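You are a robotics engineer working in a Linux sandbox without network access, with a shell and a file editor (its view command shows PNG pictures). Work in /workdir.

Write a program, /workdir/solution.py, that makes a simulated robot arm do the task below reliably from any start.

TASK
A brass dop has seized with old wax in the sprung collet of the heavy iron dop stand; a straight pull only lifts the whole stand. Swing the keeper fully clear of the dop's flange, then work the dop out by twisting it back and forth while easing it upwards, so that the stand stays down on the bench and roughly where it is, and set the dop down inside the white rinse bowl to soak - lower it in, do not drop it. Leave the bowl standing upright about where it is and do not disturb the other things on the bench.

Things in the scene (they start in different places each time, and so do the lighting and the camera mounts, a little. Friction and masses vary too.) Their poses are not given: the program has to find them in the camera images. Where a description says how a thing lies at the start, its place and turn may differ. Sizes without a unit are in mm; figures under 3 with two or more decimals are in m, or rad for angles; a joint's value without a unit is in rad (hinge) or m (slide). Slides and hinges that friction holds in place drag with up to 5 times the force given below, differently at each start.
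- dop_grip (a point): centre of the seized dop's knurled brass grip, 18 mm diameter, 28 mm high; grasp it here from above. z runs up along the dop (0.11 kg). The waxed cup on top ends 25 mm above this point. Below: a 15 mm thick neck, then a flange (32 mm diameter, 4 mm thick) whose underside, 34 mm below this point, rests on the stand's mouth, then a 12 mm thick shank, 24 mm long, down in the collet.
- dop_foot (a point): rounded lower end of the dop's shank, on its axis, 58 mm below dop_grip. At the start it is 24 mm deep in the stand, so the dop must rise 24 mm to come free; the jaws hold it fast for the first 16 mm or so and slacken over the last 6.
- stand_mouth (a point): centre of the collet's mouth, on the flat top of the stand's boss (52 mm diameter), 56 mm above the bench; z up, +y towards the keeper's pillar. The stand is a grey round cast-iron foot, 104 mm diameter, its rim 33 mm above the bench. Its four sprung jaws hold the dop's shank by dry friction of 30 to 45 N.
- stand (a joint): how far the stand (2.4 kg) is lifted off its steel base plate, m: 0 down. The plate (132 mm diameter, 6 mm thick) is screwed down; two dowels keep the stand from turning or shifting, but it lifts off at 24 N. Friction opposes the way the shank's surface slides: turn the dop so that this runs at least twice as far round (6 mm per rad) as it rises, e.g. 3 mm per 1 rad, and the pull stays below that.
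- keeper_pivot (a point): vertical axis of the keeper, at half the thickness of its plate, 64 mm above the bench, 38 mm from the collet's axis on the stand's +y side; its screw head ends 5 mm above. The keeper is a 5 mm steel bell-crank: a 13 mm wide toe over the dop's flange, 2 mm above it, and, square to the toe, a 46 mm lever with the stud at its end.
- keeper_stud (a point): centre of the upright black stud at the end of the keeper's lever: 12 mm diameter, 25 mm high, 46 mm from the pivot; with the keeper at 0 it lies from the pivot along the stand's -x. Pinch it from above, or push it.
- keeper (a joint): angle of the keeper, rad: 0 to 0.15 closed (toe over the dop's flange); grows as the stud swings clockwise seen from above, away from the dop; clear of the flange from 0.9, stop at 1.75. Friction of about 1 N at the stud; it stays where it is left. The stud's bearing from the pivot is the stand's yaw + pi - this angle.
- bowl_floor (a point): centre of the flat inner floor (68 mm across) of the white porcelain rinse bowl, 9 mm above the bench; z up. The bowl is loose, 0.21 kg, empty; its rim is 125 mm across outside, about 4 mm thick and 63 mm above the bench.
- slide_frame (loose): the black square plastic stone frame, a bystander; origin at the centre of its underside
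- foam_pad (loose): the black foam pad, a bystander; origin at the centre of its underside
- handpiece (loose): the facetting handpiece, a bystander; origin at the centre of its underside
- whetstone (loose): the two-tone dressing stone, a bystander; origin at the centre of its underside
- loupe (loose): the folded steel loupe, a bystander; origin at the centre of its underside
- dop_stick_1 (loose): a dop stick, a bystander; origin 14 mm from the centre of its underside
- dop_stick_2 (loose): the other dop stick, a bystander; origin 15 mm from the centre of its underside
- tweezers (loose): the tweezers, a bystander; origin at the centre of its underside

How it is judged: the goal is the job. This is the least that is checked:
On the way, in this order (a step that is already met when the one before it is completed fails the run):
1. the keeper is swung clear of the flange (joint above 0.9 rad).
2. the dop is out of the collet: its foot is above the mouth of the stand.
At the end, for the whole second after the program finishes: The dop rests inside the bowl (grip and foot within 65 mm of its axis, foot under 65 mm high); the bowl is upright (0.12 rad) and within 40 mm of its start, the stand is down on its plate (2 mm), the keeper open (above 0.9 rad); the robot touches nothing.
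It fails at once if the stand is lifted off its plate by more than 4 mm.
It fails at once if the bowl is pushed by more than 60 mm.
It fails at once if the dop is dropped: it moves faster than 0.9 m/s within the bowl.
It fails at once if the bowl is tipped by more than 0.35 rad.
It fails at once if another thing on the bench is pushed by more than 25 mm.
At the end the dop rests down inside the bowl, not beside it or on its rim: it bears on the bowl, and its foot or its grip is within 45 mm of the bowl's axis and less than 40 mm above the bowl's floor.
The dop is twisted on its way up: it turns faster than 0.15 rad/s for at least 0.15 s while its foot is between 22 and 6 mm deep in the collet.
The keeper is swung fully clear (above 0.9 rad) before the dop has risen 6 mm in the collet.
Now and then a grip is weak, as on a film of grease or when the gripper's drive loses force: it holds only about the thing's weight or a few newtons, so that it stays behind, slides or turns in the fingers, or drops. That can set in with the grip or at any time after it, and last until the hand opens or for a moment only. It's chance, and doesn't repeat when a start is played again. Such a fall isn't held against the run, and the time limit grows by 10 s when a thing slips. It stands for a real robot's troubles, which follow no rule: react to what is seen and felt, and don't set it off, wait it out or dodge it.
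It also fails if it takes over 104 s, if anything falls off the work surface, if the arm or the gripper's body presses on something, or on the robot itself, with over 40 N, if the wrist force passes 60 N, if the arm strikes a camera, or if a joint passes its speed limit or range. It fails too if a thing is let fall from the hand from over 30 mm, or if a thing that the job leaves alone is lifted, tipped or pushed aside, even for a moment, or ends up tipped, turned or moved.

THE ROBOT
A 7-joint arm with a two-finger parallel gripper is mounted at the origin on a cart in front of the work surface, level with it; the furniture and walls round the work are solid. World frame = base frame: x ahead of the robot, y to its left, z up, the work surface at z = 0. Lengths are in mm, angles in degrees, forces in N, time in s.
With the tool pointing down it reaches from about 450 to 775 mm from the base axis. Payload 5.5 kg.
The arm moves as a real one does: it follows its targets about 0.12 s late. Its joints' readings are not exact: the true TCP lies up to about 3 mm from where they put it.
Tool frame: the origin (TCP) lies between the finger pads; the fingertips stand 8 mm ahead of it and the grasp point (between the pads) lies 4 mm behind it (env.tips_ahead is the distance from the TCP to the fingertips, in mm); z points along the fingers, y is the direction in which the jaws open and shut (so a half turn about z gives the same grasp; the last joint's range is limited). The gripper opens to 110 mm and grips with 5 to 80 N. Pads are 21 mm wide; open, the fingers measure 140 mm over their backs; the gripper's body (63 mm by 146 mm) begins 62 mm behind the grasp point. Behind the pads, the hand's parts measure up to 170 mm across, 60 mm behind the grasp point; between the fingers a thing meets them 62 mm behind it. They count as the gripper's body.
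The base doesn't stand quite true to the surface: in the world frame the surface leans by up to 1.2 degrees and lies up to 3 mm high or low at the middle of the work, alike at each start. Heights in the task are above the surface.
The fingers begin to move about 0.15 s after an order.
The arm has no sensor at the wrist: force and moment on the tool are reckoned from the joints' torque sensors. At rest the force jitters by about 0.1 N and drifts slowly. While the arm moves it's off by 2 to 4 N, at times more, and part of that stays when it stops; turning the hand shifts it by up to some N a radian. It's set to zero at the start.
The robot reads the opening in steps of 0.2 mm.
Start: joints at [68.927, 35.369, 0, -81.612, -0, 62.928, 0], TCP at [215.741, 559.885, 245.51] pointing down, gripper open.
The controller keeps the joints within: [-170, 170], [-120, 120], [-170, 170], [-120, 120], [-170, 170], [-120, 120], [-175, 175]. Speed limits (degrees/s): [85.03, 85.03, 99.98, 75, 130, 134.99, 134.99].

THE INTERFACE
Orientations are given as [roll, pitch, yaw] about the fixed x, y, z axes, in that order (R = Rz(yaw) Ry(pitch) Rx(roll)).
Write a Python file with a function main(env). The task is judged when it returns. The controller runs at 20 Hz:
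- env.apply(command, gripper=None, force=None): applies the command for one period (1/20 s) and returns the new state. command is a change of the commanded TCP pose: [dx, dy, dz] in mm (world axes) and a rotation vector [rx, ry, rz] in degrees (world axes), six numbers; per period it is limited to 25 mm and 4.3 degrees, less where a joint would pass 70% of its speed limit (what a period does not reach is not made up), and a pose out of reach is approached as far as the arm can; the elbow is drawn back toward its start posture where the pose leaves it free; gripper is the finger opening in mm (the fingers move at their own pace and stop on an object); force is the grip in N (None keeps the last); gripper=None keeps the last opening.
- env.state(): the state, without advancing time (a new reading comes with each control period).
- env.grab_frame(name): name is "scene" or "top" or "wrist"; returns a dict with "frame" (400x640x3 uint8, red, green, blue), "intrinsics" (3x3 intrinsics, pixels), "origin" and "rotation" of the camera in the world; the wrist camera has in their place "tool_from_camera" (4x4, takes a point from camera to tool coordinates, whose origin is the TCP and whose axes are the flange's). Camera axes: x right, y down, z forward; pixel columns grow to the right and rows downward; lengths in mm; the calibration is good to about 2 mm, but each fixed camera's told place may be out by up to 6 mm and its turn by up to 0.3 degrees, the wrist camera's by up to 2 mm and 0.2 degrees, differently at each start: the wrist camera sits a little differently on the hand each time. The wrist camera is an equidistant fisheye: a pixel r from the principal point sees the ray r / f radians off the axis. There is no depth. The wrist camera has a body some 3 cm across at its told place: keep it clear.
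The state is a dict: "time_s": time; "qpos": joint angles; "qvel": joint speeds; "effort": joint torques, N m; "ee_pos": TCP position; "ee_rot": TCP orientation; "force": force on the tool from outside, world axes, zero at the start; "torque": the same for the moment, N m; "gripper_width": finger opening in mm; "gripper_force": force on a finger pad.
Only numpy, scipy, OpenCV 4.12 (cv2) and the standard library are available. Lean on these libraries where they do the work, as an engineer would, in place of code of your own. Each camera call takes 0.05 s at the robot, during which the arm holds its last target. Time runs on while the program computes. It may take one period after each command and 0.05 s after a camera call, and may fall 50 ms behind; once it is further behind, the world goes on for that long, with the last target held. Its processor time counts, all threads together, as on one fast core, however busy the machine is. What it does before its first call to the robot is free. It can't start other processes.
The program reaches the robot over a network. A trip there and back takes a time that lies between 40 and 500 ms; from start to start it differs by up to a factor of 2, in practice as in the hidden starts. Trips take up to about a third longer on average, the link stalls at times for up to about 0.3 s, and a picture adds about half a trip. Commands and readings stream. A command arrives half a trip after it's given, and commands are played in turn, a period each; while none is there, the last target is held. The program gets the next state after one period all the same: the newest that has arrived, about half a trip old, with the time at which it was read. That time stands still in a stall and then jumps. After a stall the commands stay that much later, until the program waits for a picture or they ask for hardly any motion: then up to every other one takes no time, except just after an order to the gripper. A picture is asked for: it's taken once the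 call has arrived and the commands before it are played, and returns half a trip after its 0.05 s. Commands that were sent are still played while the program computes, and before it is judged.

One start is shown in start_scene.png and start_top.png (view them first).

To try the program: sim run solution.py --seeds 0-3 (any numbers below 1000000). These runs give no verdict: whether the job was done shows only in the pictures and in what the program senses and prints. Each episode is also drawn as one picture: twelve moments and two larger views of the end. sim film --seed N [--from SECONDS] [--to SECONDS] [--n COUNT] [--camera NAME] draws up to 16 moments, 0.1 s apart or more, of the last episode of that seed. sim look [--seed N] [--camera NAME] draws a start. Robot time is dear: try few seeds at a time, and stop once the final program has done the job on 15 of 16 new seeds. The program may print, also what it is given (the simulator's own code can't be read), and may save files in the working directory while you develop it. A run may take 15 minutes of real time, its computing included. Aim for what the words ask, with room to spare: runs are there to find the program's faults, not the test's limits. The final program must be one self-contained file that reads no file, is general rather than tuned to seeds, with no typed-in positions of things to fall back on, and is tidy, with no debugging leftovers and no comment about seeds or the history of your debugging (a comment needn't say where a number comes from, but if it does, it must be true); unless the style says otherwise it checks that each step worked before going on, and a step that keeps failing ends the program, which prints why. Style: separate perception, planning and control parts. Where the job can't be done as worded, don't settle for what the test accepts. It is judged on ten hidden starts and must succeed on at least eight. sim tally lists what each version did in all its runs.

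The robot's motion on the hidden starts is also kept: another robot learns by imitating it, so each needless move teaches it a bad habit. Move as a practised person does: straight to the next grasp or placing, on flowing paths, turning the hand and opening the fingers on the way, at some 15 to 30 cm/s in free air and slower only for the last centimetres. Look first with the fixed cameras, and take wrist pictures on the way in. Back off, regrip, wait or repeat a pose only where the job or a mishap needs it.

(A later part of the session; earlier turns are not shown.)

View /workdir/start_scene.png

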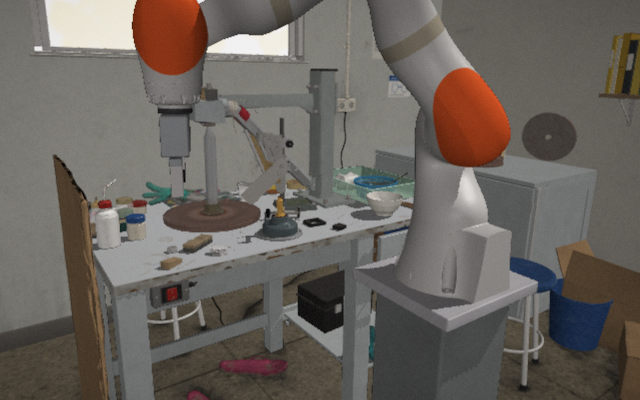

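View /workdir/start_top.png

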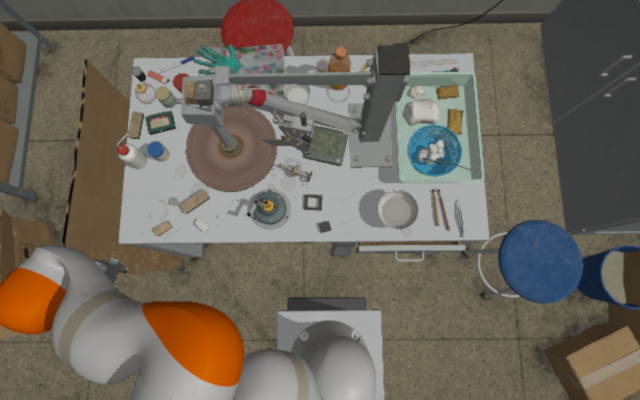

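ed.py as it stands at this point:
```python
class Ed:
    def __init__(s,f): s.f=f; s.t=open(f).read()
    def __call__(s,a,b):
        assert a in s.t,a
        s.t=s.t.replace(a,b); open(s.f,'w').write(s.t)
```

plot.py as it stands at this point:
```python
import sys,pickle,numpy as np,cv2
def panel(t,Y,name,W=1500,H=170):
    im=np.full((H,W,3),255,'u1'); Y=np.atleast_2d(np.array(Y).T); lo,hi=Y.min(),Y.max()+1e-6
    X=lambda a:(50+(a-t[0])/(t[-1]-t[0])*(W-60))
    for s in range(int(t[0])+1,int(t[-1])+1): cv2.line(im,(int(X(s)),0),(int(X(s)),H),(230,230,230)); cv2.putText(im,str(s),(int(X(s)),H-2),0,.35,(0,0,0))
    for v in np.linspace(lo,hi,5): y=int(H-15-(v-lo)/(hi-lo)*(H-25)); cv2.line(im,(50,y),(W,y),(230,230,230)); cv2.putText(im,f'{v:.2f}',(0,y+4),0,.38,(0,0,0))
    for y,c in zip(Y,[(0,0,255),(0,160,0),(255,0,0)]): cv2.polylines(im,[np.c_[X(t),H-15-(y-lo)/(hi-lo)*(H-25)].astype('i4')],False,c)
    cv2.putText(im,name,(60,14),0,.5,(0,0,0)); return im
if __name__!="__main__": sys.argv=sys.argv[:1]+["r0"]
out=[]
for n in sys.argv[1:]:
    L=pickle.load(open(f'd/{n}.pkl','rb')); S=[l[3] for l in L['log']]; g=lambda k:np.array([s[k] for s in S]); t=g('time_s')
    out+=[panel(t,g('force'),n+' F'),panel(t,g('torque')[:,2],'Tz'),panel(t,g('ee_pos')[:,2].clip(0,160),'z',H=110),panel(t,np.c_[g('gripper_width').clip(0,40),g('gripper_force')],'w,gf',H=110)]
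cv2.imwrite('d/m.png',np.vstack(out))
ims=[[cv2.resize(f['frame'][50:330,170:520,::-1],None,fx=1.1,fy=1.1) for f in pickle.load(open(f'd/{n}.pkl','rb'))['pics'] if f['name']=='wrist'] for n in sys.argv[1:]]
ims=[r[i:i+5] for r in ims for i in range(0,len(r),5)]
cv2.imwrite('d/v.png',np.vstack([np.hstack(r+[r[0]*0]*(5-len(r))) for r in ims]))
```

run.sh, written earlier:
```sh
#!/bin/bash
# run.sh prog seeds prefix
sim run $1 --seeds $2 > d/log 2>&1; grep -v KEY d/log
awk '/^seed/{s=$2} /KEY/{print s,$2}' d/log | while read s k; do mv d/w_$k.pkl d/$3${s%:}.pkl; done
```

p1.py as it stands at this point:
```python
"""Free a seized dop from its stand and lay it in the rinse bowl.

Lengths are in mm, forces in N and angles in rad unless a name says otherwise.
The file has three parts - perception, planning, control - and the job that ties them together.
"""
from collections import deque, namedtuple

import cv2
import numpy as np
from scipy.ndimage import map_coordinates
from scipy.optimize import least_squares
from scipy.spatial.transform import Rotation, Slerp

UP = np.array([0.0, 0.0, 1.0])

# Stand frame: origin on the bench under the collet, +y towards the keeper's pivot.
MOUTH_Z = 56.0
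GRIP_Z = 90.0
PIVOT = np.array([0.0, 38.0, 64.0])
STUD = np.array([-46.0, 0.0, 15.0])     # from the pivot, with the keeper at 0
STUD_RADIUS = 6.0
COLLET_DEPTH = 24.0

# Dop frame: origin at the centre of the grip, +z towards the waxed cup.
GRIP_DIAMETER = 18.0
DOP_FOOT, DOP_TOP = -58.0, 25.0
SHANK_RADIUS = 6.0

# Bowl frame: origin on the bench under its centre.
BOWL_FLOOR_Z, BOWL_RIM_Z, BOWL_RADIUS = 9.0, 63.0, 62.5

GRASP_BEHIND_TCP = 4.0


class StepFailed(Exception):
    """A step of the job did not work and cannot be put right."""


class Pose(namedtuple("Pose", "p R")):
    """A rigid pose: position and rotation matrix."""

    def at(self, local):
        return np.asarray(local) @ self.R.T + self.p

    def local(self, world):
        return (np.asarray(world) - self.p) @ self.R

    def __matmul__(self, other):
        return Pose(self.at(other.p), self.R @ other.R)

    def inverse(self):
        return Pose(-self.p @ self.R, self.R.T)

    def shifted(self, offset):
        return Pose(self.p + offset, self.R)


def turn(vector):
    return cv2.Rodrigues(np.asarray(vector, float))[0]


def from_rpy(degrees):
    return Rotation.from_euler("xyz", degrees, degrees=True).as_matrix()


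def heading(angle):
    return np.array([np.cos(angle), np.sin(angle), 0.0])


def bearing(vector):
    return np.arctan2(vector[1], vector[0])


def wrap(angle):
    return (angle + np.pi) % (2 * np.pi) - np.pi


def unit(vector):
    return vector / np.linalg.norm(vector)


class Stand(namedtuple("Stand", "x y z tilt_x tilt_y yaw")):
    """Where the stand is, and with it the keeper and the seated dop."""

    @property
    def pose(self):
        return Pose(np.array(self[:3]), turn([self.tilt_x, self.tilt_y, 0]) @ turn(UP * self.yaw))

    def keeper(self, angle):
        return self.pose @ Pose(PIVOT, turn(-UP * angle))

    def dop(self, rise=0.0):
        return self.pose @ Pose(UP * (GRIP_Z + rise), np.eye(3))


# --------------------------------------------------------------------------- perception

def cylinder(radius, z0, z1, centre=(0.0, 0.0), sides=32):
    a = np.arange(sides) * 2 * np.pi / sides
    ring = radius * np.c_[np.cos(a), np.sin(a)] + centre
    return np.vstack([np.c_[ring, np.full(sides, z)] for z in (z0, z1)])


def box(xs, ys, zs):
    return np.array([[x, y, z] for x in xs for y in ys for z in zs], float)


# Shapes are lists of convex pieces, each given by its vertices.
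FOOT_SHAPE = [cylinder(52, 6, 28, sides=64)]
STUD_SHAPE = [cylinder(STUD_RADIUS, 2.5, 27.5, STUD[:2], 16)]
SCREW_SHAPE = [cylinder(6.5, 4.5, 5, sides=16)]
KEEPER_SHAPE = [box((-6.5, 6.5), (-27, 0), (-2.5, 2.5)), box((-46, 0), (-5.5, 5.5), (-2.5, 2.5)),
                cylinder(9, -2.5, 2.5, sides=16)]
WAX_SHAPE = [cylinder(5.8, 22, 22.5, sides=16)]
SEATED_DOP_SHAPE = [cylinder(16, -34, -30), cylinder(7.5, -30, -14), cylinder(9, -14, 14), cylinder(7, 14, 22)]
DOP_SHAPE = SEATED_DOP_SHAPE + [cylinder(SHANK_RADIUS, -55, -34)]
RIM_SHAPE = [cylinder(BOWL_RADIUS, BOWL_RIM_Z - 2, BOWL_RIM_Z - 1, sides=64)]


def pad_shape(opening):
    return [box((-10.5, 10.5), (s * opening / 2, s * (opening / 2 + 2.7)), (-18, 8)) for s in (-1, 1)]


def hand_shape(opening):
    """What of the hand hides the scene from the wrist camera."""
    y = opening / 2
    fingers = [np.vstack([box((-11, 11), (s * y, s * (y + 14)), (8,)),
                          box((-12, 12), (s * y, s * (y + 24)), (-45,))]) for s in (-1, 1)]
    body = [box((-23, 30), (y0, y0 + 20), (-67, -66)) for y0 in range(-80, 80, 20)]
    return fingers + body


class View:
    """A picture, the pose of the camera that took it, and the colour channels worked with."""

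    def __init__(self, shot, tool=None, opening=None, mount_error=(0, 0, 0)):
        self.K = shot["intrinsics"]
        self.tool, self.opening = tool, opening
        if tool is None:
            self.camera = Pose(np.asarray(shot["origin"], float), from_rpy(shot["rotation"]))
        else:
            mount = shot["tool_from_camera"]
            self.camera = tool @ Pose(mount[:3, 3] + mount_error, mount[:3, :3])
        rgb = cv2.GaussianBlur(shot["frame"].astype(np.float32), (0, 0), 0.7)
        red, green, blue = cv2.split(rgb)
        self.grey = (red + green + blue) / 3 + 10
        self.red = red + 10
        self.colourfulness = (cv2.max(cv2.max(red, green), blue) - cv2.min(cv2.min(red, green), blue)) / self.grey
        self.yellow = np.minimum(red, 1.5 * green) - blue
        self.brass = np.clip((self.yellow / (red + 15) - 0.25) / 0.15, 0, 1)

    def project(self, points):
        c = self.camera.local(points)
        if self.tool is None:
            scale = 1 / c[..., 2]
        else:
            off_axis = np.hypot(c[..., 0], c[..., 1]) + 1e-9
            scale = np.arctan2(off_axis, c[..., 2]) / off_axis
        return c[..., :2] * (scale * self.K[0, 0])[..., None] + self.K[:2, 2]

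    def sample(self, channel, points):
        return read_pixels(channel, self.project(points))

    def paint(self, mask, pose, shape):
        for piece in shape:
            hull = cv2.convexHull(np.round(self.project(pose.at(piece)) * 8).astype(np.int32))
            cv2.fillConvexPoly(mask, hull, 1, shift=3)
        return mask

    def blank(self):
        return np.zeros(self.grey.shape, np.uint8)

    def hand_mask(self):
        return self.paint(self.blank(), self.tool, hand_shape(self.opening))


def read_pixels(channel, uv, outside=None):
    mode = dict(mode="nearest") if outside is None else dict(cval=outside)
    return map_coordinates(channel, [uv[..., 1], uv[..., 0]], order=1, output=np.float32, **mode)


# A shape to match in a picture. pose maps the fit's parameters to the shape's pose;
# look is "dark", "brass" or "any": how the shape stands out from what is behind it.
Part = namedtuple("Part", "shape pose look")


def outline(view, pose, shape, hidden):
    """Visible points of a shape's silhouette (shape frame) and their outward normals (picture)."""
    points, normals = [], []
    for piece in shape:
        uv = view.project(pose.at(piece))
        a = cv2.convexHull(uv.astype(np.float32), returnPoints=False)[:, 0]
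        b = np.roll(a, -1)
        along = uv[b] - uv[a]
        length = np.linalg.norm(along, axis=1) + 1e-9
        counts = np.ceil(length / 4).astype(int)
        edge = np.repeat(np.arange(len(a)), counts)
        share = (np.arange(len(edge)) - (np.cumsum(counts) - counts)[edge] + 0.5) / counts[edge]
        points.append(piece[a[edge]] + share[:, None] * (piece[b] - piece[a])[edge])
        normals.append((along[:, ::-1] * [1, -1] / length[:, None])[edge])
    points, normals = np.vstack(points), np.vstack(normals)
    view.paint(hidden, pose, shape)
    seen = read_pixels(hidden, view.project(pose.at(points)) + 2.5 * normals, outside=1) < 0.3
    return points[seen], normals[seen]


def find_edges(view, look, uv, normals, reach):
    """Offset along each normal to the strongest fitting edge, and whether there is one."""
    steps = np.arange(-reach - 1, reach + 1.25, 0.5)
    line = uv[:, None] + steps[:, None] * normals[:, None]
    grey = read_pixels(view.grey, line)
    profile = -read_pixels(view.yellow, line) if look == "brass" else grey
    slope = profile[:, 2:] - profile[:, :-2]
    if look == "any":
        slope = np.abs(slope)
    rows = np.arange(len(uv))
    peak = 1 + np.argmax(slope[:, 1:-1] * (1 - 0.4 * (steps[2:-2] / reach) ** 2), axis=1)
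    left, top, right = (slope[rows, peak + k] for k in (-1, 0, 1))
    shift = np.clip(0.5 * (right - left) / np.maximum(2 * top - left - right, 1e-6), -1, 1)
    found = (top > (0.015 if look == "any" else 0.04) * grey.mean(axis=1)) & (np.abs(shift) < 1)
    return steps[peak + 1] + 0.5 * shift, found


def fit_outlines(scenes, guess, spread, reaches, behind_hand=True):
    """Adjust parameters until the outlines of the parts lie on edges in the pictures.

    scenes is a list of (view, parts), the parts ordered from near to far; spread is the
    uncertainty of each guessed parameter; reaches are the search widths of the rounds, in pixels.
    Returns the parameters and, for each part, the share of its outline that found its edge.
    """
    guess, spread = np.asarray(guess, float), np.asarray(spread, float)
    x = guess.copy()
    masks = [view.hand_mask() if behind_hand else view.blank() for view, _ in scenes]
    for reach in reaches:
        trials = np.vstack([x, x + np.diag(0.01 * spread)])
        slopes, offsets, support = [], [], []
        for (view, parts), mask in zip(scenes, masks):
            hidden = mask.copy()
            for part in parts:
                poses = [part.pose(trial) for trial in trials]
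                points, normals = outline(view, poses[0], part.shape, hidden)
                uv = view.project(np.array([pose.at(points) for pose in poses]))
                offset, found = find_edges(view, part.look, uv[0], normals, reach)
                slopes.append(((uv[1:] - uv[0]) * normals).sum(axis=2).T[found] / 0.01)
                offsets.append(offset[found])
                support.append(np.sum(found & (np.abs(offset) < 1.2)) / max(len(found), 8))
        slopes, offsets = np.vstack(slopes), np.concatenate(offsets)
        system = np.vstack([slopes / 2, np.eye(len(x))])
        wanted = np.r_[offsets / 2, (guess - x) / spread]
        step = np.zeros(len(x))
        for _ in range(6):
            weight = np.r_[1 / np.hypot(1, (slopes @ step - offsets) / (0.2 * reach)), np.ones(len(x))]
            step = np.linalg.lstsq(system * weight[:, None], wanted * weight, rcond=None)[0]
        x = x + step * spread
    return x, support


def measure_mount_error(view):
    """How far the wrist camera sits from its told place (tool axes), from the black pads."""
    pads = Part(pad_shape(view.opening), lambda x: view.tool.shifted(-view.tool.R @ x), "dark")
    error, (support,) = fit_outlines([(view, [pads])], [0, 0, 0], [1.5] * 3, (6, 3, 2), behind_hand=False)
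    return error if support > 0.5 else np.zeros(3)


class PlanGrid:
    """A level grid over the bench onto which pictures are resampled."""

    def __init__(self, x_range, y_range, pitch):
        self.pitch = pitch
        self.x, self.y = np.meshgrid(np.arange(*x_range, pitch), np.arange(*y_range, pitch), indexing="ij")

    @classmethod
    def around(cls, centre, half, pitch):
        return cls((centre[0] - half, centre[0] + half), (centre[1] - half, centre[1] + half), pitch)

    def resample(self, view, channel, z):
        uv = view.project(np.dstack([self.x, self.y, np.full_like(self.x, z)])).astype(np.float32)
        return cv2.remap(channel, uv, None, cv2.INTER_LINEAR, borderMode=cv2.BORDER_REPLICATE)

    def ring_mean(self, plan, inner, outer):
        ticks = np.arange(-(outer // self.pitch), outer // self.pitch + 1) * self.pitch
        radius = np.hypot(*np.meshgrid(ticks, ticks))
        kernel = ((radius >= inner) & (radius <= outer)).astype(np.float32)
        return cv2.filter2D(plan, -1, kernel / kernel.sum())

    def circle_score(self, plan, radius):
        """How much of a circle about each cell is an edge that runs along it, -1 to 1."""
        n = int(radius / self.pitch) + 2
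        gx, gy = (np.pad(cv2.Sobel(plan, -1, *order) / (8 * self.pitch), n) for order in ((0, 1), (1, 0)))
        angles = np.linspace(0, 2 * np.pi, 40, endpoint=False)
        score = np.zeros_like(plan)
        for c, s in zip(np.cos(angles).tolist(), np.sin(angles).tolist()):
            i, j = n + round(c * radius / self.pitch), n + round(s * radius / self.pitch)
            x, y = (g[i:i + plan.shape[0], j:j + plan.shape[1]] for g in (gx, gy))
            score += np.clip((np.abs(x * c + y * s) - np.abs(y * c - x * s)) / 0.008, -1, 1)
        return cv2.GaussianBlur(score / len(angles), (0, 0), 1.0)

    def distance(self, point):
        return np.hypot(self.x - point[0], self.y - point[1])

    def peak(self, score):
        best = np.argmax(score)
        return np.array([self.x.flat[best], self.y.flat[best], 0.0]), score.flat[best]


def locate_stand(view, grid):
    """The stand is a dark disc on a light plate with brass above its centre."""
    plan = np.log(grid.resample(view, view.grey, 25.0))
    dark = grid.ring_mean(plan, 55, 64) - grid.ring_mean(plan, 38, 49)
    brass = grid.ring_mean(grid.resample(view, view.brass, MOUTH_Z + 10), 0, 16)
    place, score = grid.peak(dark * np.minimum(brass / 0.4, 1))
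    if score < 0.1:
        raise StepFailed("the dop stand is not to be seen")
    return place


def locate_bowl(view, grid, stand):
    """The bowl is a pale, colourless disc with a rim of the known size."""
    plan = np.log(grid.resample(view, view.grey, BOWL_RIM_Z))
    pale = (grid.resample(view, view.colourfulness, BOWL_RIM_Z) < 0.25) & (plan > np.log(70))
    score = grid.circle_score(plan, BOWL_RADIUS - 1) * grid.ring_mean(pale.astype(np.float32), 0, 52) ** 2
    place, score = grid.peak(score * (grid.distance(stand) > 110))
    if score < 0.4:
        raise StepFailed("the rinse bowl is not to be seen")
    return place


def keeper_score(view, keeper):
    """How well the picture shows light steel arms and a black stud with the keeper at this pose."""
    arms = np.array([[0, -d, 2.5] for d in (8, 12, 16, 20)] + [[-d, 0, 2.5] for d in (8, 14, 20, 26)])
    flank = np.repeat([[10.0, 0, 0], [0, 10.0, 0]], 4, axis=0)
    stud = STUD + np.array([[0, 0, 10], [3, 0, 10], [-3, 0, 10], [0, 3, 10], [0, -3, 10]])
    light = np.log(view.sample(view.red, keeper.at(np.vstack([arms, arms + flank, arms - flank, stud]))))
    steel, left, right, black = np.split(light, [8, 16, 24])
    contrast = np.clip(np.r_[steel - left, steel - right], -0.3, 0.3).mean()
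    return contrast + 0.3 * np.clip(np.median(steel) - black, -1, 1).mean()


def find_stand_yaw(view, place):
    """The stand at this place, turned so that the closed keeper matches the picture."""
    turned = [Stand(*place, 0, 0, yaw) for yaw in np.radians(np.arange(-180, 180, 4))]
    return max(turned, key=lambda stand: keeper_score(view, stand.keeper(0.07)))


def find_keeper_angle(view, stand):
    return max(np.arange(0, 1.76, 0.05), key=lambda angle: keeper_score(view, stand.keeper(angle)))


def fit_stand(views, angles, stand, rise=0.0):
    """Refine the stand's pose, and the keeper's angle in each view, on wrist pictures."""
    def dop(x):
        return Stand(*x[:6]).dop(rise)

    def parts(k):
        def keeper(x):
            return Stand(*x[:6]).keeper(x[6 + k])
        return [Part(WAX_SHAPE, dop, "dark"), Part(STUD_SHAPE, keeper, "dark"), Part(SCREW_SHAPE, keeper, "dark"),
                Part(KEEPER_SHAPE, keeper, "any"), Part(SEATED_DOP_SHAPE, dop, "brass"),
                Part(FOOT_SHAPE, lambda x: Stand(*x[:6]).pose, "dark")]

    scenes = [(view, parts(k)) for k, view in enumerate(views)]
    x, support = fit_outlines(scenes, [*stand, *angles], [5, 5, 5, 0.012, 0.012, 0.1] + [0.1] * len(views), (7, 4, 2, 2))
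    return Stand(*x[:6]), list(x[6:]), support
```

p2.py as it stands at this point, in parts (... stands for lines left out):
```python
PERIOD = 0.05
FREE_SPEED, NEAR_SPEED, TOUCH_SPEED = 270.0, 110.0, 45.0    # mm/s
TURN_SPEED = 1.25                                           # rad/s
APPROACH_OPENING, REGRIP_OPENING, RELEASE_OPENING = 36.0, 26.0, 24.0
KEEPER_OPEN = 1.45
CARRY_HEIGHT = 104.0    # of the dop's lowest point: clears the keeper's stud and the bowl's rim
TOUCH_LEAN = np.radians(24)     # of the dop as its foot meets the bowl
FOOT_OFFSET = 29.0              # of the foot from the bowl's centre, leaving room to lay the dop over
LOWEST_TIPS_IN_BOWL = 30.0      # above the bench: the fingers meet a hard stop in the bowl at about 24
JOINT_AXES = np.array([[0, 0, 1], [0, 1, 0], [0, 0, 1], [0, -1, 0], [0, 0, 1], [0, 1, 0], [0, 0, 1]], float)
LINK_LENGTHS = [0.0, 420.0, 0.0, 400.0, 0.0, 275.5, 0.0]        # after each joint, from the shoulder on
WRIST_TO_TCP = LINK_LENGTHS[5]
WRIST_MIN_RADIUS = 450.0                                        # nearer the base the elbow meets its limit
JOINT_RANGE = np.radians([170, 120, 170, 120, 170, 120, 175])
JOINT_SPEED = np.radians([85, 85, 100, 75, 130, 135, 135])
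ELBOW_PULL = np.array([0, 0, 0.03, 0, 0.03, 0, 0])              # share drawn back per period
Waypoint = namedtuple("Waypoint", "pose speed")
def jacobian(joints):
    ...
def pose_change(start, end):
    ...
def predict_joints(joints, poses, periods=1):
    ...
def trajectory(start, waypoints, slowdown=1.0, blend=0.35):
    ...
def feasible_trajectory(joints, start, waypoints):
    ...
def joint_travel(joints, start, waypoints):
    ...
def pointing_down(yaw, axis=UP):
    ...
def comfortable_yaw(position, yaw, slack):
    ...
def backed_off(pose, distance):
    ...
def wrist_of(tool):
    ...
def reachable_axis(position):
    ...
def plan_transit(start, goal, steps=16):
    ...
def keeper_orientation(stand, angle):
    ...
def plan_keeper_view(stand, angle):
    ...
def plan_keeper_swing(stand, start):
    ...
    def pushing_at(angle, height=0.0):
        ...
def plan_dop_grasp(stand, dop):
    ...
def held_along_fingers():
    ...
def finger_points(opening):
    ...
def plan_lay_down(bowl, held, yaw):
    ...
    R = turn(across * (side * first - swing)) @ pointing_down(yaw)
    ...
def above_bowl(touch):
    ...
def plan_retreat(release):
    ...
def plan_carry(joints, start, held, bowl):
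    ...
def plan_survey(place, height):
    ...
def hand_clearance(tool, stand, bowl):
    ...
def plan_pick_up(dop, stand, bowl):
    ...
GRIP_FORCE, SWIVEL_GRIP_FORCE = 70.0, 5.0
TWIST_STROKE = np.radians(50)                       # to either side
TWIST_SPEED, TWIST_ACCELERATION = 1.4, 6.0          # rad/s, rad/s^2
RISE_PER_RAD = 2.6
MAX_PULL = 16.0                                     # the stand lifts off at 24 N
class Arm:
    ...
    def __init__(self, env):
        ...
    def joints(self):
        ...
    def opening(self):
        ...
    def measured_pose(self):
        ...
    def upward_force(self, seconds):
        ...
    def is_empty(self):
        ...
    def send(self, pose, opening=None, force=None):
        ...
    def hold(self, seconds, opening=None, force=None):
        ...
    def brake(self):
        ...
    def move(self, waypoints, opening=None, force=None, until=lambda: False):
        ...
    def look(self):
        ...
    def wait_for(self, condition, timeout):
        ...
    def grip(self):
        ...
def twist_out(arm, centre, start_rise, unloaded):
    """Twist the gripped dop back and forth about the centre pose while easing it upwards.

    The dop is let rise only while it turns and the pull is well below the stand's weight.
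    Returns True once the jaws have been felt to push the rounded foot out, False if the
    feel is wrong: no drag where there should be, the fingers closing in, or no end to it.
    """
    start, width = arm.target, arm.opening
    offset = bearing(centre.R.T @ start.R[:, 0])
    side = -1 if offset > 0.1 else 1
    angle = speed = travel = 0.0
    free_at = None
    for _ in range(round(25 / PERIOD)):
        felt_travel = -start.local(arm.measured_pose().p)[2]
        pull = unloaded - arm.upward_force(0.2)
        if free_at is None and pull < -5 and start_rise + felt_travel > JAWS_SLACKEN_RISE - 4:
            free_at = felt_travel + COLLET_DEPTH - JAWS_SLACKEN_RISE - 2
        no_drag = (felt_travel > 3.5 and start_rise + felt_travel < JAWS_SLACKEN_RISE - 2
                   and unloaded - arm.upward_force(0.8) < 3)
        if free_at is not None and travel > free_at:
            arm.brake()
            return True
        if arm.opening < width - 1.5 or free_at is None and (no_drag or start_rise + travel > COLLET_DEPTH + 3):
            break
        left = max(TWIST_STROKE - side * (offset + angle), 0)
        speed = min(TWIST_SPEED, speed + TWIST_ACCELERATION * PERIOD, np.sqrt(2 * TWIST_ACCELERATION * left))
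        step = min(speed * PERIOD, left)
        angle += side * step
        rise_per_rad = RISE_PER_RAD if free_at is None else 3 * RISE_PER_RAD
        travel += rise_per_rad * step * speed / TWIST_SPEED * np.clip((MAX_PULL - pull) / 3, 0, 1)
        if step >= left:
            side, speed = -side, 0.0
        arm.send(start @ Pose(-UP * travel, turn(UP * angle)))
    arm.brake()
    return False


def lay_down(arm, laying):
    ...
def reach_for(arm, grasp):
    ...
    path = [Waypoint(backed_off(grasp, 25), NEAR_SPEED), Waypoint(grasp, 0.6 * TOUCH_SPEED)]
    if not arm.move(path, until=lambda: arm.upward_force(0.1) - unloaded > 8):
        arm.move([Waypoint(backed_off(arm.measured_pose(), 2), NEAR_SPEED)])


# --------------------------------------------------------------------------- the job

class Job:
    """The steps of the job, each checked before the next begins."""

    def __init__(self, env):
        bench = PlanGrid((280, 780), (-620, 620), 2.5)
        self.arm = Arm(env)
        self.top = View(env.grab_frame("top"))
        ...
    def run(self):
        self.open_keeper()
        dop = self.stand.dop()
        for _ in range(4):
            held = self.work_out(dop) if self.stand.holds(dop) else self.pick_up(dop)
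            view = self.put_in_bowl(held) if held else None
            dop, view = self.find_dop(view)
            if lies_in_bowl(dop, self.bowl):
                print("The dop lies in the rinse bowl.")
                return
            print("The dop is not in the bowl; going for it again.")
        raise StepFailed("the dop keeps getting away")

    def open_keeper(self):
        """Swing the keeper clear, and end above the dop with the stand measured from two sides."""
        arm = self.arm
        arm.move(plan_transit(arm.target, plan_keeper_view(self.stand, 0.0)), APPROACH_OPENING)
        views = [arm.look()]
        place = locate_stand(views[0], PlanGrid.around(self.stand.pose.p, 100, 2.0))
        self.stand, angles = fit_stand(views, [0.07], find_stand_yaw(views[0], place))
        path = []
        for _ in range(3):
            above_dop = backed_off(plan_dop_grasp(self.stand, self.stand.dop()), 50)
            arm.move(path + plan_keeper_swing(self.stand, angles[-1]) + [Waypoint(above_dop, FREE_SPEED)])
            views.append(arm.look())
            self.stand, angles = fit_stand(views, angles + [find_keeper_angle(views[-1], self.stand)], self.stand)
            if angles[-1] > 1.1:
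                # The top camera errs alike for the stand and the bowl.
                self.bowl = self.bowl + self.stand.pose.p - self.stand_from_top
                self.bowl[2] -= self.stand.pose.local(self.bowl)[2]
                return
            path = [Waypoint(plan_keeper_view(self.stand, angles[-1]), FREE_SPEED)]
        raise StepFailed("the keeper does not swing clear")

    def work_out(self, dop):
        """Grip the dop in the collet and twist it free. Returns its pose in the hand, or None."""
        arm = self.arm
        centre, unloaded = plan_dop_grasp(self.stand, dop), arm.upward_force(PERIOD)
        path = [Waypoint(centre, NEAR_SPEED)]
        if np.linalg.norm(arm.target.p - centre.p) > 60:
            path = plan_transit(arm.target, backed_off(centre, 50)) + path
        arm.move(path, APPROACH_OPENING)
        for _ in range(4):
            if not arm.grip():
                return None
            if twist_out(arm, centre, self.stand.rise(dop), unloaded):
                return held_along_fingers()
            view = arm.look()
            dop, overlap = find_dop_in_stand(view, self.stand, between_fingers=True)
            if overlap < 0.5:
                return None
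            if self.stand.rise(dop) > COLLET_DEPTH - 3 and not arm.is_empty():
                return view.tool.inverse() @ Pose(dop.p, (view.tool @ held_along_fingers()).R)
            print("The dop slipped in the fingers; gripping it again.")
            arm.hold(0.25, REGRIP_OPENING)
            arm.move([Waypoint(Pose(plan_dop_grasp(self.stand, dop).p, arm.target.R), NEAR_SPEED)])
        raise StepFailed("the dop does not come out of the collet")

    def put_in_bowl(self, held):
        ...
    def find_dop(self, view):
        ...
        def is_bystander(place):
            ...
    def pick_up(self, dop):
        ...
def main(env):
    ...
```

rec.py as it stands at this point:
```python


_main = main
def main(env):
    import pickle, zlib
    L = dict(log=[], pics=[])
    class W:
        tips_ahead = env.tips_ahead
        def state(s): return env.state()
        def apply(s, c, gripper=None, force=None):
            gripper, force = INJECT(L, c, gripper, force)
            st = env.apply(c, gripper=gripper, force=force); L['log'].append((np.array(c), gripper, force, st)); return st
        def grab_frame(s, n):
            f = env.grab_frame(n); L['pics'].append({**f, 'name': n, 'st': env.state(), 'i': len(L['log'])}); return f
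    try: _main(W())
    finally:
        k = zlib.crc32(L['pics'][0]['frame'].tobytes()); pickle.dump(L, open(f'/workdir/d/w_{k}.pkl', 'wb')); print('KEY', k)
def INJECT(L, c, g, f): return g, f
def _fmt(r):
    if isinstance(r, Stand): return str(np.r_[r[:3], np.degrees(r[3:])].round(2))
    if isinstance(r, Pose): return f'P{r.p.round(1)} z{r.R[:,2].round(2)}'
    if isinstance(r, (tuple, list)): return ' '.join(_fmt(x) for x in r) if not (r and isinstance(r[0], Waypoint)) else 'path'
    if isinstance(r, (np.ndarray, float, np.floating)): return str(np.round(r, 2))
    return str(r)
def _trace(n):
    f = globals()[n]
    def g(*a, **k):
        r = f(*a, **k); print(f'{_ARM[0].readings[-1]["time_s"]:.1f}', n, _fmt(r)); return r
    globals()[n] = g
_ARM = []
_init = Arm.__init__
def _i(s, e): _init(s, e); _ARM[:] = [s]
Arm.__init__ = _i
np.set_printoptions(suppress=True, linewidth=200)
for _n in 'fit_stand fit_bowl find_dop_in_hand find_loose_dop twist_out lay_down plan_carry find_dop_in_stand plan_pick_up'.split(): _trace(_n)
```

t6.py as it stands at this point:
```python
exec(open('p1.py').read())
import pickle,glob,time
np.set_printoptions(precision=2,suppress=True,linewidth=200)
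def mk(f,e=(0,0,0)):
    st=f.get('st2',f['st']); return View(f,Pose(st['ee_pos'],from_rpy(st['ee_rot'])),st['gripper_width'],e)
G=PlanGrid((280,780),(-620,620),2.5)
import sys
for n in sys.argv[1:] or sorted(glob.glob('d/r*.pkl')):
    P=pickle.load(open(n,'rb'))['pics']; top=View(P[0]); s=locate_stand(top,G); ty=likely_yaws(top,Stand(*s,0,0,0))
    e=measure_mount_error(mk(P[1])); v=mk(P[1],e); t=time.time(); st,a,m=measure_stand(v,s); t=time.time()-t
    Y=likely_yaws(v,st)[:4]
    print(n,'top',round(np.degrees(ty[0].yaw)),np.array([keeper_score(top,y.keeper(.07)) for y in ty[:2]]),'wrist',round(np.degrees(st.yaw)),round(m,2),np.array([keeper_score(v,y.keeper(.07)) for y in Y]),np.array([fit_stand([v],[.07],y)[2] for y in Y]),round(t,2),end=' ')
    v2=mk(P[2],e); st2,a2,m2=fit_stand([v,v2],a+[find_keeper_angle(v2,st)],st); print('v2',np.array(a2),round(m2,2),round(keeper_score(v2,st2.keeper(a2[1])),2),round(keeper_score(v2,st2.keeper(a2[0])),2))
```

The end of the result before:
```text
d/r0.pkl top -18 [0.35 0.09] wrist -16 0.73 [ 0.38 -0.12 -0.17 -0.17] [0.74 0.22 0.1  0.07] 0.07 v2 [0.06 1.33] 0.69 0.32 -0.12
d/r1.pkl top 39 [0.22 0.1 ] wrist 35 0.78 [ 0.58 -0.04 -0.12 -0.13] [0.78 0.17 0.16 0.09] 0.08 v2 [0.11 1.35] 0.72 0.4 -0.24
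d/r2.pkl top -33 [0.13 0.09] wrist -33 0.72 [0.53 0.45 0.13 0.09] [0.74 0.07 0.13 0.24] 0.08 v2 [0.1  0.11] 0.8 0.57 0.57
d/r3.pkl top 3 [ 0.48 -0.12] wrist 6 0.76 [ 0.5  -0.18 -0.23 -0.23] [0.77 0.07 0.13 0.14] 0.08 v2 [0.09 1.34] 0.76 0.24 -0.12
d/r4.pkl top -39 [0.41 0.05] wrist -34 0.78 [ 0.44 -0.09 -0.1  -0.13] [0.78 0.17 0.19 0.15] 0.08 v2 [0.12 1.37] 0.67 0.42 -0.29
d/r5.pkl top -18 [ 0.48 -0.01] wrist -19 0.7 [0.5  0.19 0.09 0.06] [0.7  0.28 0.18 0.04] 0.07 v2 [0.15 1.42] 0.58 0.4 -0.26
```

```bash
cd /workdir; python3 - <<'E'
from ed import Ed
r=Ed('p1.py')
r('''def find_keeper_angle(view, stand):
    return max(np.arange(0, 1.76, 0.05), key=lambda angle: keeper_score(view, stand.keeper(angle)))


''','')
r('''def fit_bowl''','''def measure_keeper(views, angles, stand, expected):
    """Add the keeper's angle in the newest view to the fit, trying the likeliest angle and the expected one."""
    likeliest = max(np.arange(0, 1.76, 0.05), key=lambda angle: keeper_score(views[-1], stand.keeper(angle)))
    return max((fit_stand(views, angles + [angle], stand) for angle in (likeliest, expected)), key=lambda fit: fit[2])


def fit_bowl''')
r=Ed('p2.py')
def between(a,b): return r.t[r.t.index(a):r.t.index(b)]
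r(between("    def open_keeper","    def work_out"),'''    def approach_stand(self):
        """Go above the keeper's stud and measure the stand. Returns the picture and the keeper's angle."""
        for extra_height in (0, 30, 60):
            above = plan_keeper_view(self.stand, 0.0).shifted(UP * extra_height)
            self.arm.move(plan_transit(self.arm.target, above), APPROACH_OPENING)
            view = self.arm.look()
            self.stand, (angle,), match = measure_stand(view, self.stand.pose.p)
            if match > KEEPER_MATCH:
                return view, angle
        raise StepFailed("the keeper cannot be made out on the stand")

    def open_keeper(self):
        """Swing the keeper clear, and end above the dop with the stand measured from two sides."""
        view, angle = self.approach_stand()
        views, angles, path = [view], [angle], []
        for _ in range(3):
            above_dop = Waypoint(backed_off(plan_dop_grasp(self.stand, self.stand.dop()), 50), FREE_SPEED)
            self.arm.move(path + plan_keeper_swing(self.stand, angle) + [above_dop])
            views.append(self.arm.look())
            self.stand, angles, match = measure_keeper(views, angles, self.stand, KEEPER_OPEN - 0.07)
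            if match > KEEPER_MATCH:
                angle = angles[-1]
                if angle > 1.1:
                    return
            path = [Waypoint(plan_keeper_view(self.stand, angle), FREE_SPEED)]
        raise StepFailed("the keeper does not swing clear")

''')
r('''        self.open_keeper()
''','''        self.open_keeper()
        self.bowl = self.bowl + self.stand.pose.p - self.stand_from_top     # the top camera errs alike for both
        self.bowl[2] -= self.stand.pose.local(self.bowl)[2]
''')
r('''class Job:''','''KEEPER_MATCH = 0.4      # least share of the keeper's outline that must be found in a picture


class Job:''')
r('''        if arm.opening < width - 1.5''','''        if unloaded - arm.upward_force(1.0) > MAX_PULL + 2:
            arm.brake()
            arm.move([Waypoint(backed_off(arm.target, -min(travel, 2)), TOUCH_SPEED)])
            return False
        if arm.opening < width - 1.5''')
r("feel is wrong: no drag where there should be, the fingers closing in, or no end to it.","feel is wrong: a pull that does not let up, no drag where there should be, the fingers\n    closing in, or no end to it.")
r("range(round(25 / PERIOD))","range(round(20 / PERIOD))")
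r=Ed('rec.py'); r("fit_stand fit_bowl","measure_stand measure_keeper fit_bowl"); r("lay_down plan_carry find_dop_in_stand","find_dop_in_stand")
r=Ed('t6.py'); r("fit_stand([v,v2],a+[find_keeper_angle(v2,st)],st)","measure_keeper([v,v2],a,st,1.38)")
E
cat p1.py p2.py rec.py > dev.py; ./run.sh dev.py 2,6-12 r | grep -v drawn; python3 plot.py r6 r7 r8 r9 r10 r11 r12
```

View /workdir/d/v.png

```text
seed 2: ran (21.81 s, 0.31 s of it while the program computed)
  peaks (forces smoothed over 0.04 s; joint_speed as a share of its limit): {'wrist_N': 15.23, 'joint_speed': 0.49}
  printed:
    2.6 measure_stand [443.19 181.23  -2.22   0.07  -0.07 -33.48] 0.1 0.77
    6.5 measure_keeper [443.37 181.32  -2.33  -0.1   -0.06 -33.05] 0.1 1.38 0.61
    14.9 twist_out True
    17.0 fit_bowl [479.06 -94.95  -2.15]
    17.0 find_dop_in_hand P[ 0.1 -0.4 -4.5] z[-0.02 -0.   -1.  ] 0.83
    20.4 find_dop_in_stand P[443.2 181.5 129.7] z[-0.  0.  1.] 0.0
    20.4 find_loose_dop P[473.2 -79.9   9.4] z[-0.2   0.97 -0.11]
    The dop lies in the rinse bowl.
seed 6: ran (18.35 s, 0.26 s of it while the program computed)
  peaks (forces smoothed over 0.04 s; joint_speed as a share of its limit): {'wrist_N': 15.16, 'joint_speed': 0.49}
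  printed:
    2.5 measure_stand [476.79 146.79  -1.96   0.2    0.02 -10.66] 0.16 0.81
    6.3 measure_keeper [476.85 147.05  -1.8    0.11  -0.08 -10.51] 0.15 1.39 0.75
    14.6 twist_out True
    Stopped: the bowl's rim does not match the wrist picture
seed 7: ran (23.79 s, 0.39 s of it while the program computed)
  peaks (forces smoothed over 0.04 s; joint_speed as a share of its limit): {'wrist_N': 16.04, 'joint_speed': 0.52}
  printed:
    3.7 measure_stand [ 444.24 -151.33   -0.89   -0.09    0.03  -22.61] 0.07 0.75
    7.6 measure_keeper [ 444.57 -151.03   -0.44   -0.11   -0.03  -22.14] 0.07 1.38 0.67
    16.0 twist_out True
    19.0 fit_bowl [455.64 366.96  -1.14]
    19.0 find_dop_in_hand P[ 0.  -0.2 -4.4] z[-0.01 -0.   -1.  ] 0.82
    22.4 find_dop_in_stand P[ 444.5 -150.8  131.6] z[-0.  0.  1.] 0.0
    22.4 find_loose_dop P[454.4 350.6  14.8] z[-0.13 -0.97  0.22]
    The dop lies in the rinse bowl.
seed 8: ran (22.27 s, 0.35 s of it while the program computed)
  peaks (forces smoothed over 0.04 s; joint_speed as a share of its limit): {'wrist_N': 15.4, 'joint_speed': 0.5}
  printed:
    2.1 measure_stand [445.31 298.13  -2.88   0.17   0.2   22.59] 0.04 0.76
    6.1 measure_keeper [445.33 298.51  -3.06   0.06  -0.03  23.  ] 0.03 1.39 0.6
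    14.5 twist_out True
    17.5 fit_bowl [ 449.07 -176.85   -3.77]
    17.5 find_dop_in_hand P[-0.  -0.4 -4.4] z[-0.01 -0.   -1.  ] 0.83
    20.8 find_dop_in_stand P[445.3 298.4 128.9] z[-0. -0.  1.] 0.0
    20.8 find_loose_dop P[ 450.6 -165.3    9.1] z[ 0.16  0.99 -0.05]
    The dop lies in the rinse bowl.
seed 9: ran (23.5 s, 0.33 s of it while the program computed)
  peaks (forces smoothed over 0.04 s; joint_speed as a share of its limit): {'wrist_N': 15.89, 'joint_speed': 0.49}
  printed:
    4.0 measure_stand [ 463.01 -160.21   -0.39   -0.03   -0.02   22.18] 0.12 0.68
    8.0 measure_keeper [ 463.03 -160.03   -1.02    0.     -0.02   22.55] 0.12 1.38 0.57
    16.3 twist_out True
    18.7 fit_bowl [448.93 175.33  -1.13]
    18.7 find_dop_in_hand P[ 0.  -0.3 -4.2] z[-0.01  0.   -1.  ] 0.82
    22.1 find_dop_in_stand P[ 463. -160.  131.] z[-0. -0.  1.] 0.0
    22.1 find_loose_dop P[454.  162.4   6.7] z[ 0.21 -0.83 -0.52]
    The dop lies in the rinse bowl.
seed 10: ran (20.66 s, 0.29 s of it while the program computed)
  peaks (forces smoothed over 0.04 s; joint_speed as a share of its limit): {'wrist_N': 16.76, 'joint_speed': 0.49}
  printed:
    4.2 measure_stand [ 445.19 -208.39   -0.92    0.02    0.1    26.27] 0.08 0.78
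    8.1 measure_keeper [ 445.31 -208.09   -1.31    0.08    0.08   26.82] 0.08 1.38 0.67
    16.6 twist_out True
    Stopped: the bowl's rim does not match the wrist picture
seed 11: ran (21.68 s, 0.32 s of it while the program computed)
  peaks (forces smoothed over 0.04 s; joint_speed as a share of its limit): {'wrist_N': 15.06, 'joint_speed': 0.49}
  printed:
    2.6 measure_stand [439.2  215.67  -2.63   0.02   0.12 -38.44] 0.05 0.74
    6.5 measure_keeper [439.36 215.65  -2.61  -0.11   0.12 -38.08] 0.05 1.37 0.73
    14.7 twist_out True
    17.0 fit_bowl [ 498.15 -128.36   -2.19]
    17.0 find_dop_in_hand P[ 0.1 -0.3 -4.7] z[-0.01 -0.   -1.  ] 0.83
    20.2 find_dop_in_stand P[439.6 215.9 129.4] z[0. 0. 1.] 0.0
    20.2 find_loose_dop P[ 494.  -113.9   12.6] z[-0.18  0.96  0.23]
    The dop lies in the rinse bowl.
seed 12: ran (23.57 s, 0.32 s of it while the program computed)
  peaks (forces smoothed over 0.04 s; joint_speed as a share of its limit): {'wrist_N': 15.51, 'joint_speed': 0.5}
  printed:
    4.1 measure_stand [ 445.63 -254.61   -0.2     0.06   -0.06  -26.29] 0.05 0.8
    8.0 measure_keeper [ 445.99 -254.02    0.43    0.02   -0.11  -26.01] 0.04 1.39 0.56
    16.2 twist_out True
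    18.9 fit_bowl [442.22 188.78   0.45]
    18.9 find_dop_in_hand P[-0.  -0.2 -4.1] z[-0.02 -0.   -1.  ] 0.83
    22.1 find_dop_in_stand P[ 445.7 -254.1  132.4] z[-0. -0.  1.] 0.0
    22.1 find_loose_dop P[446.  171.2  12.5] z[ 0.17 -0.98 -0.03]
    The dop lies in the rinse bowl.
8 run
```

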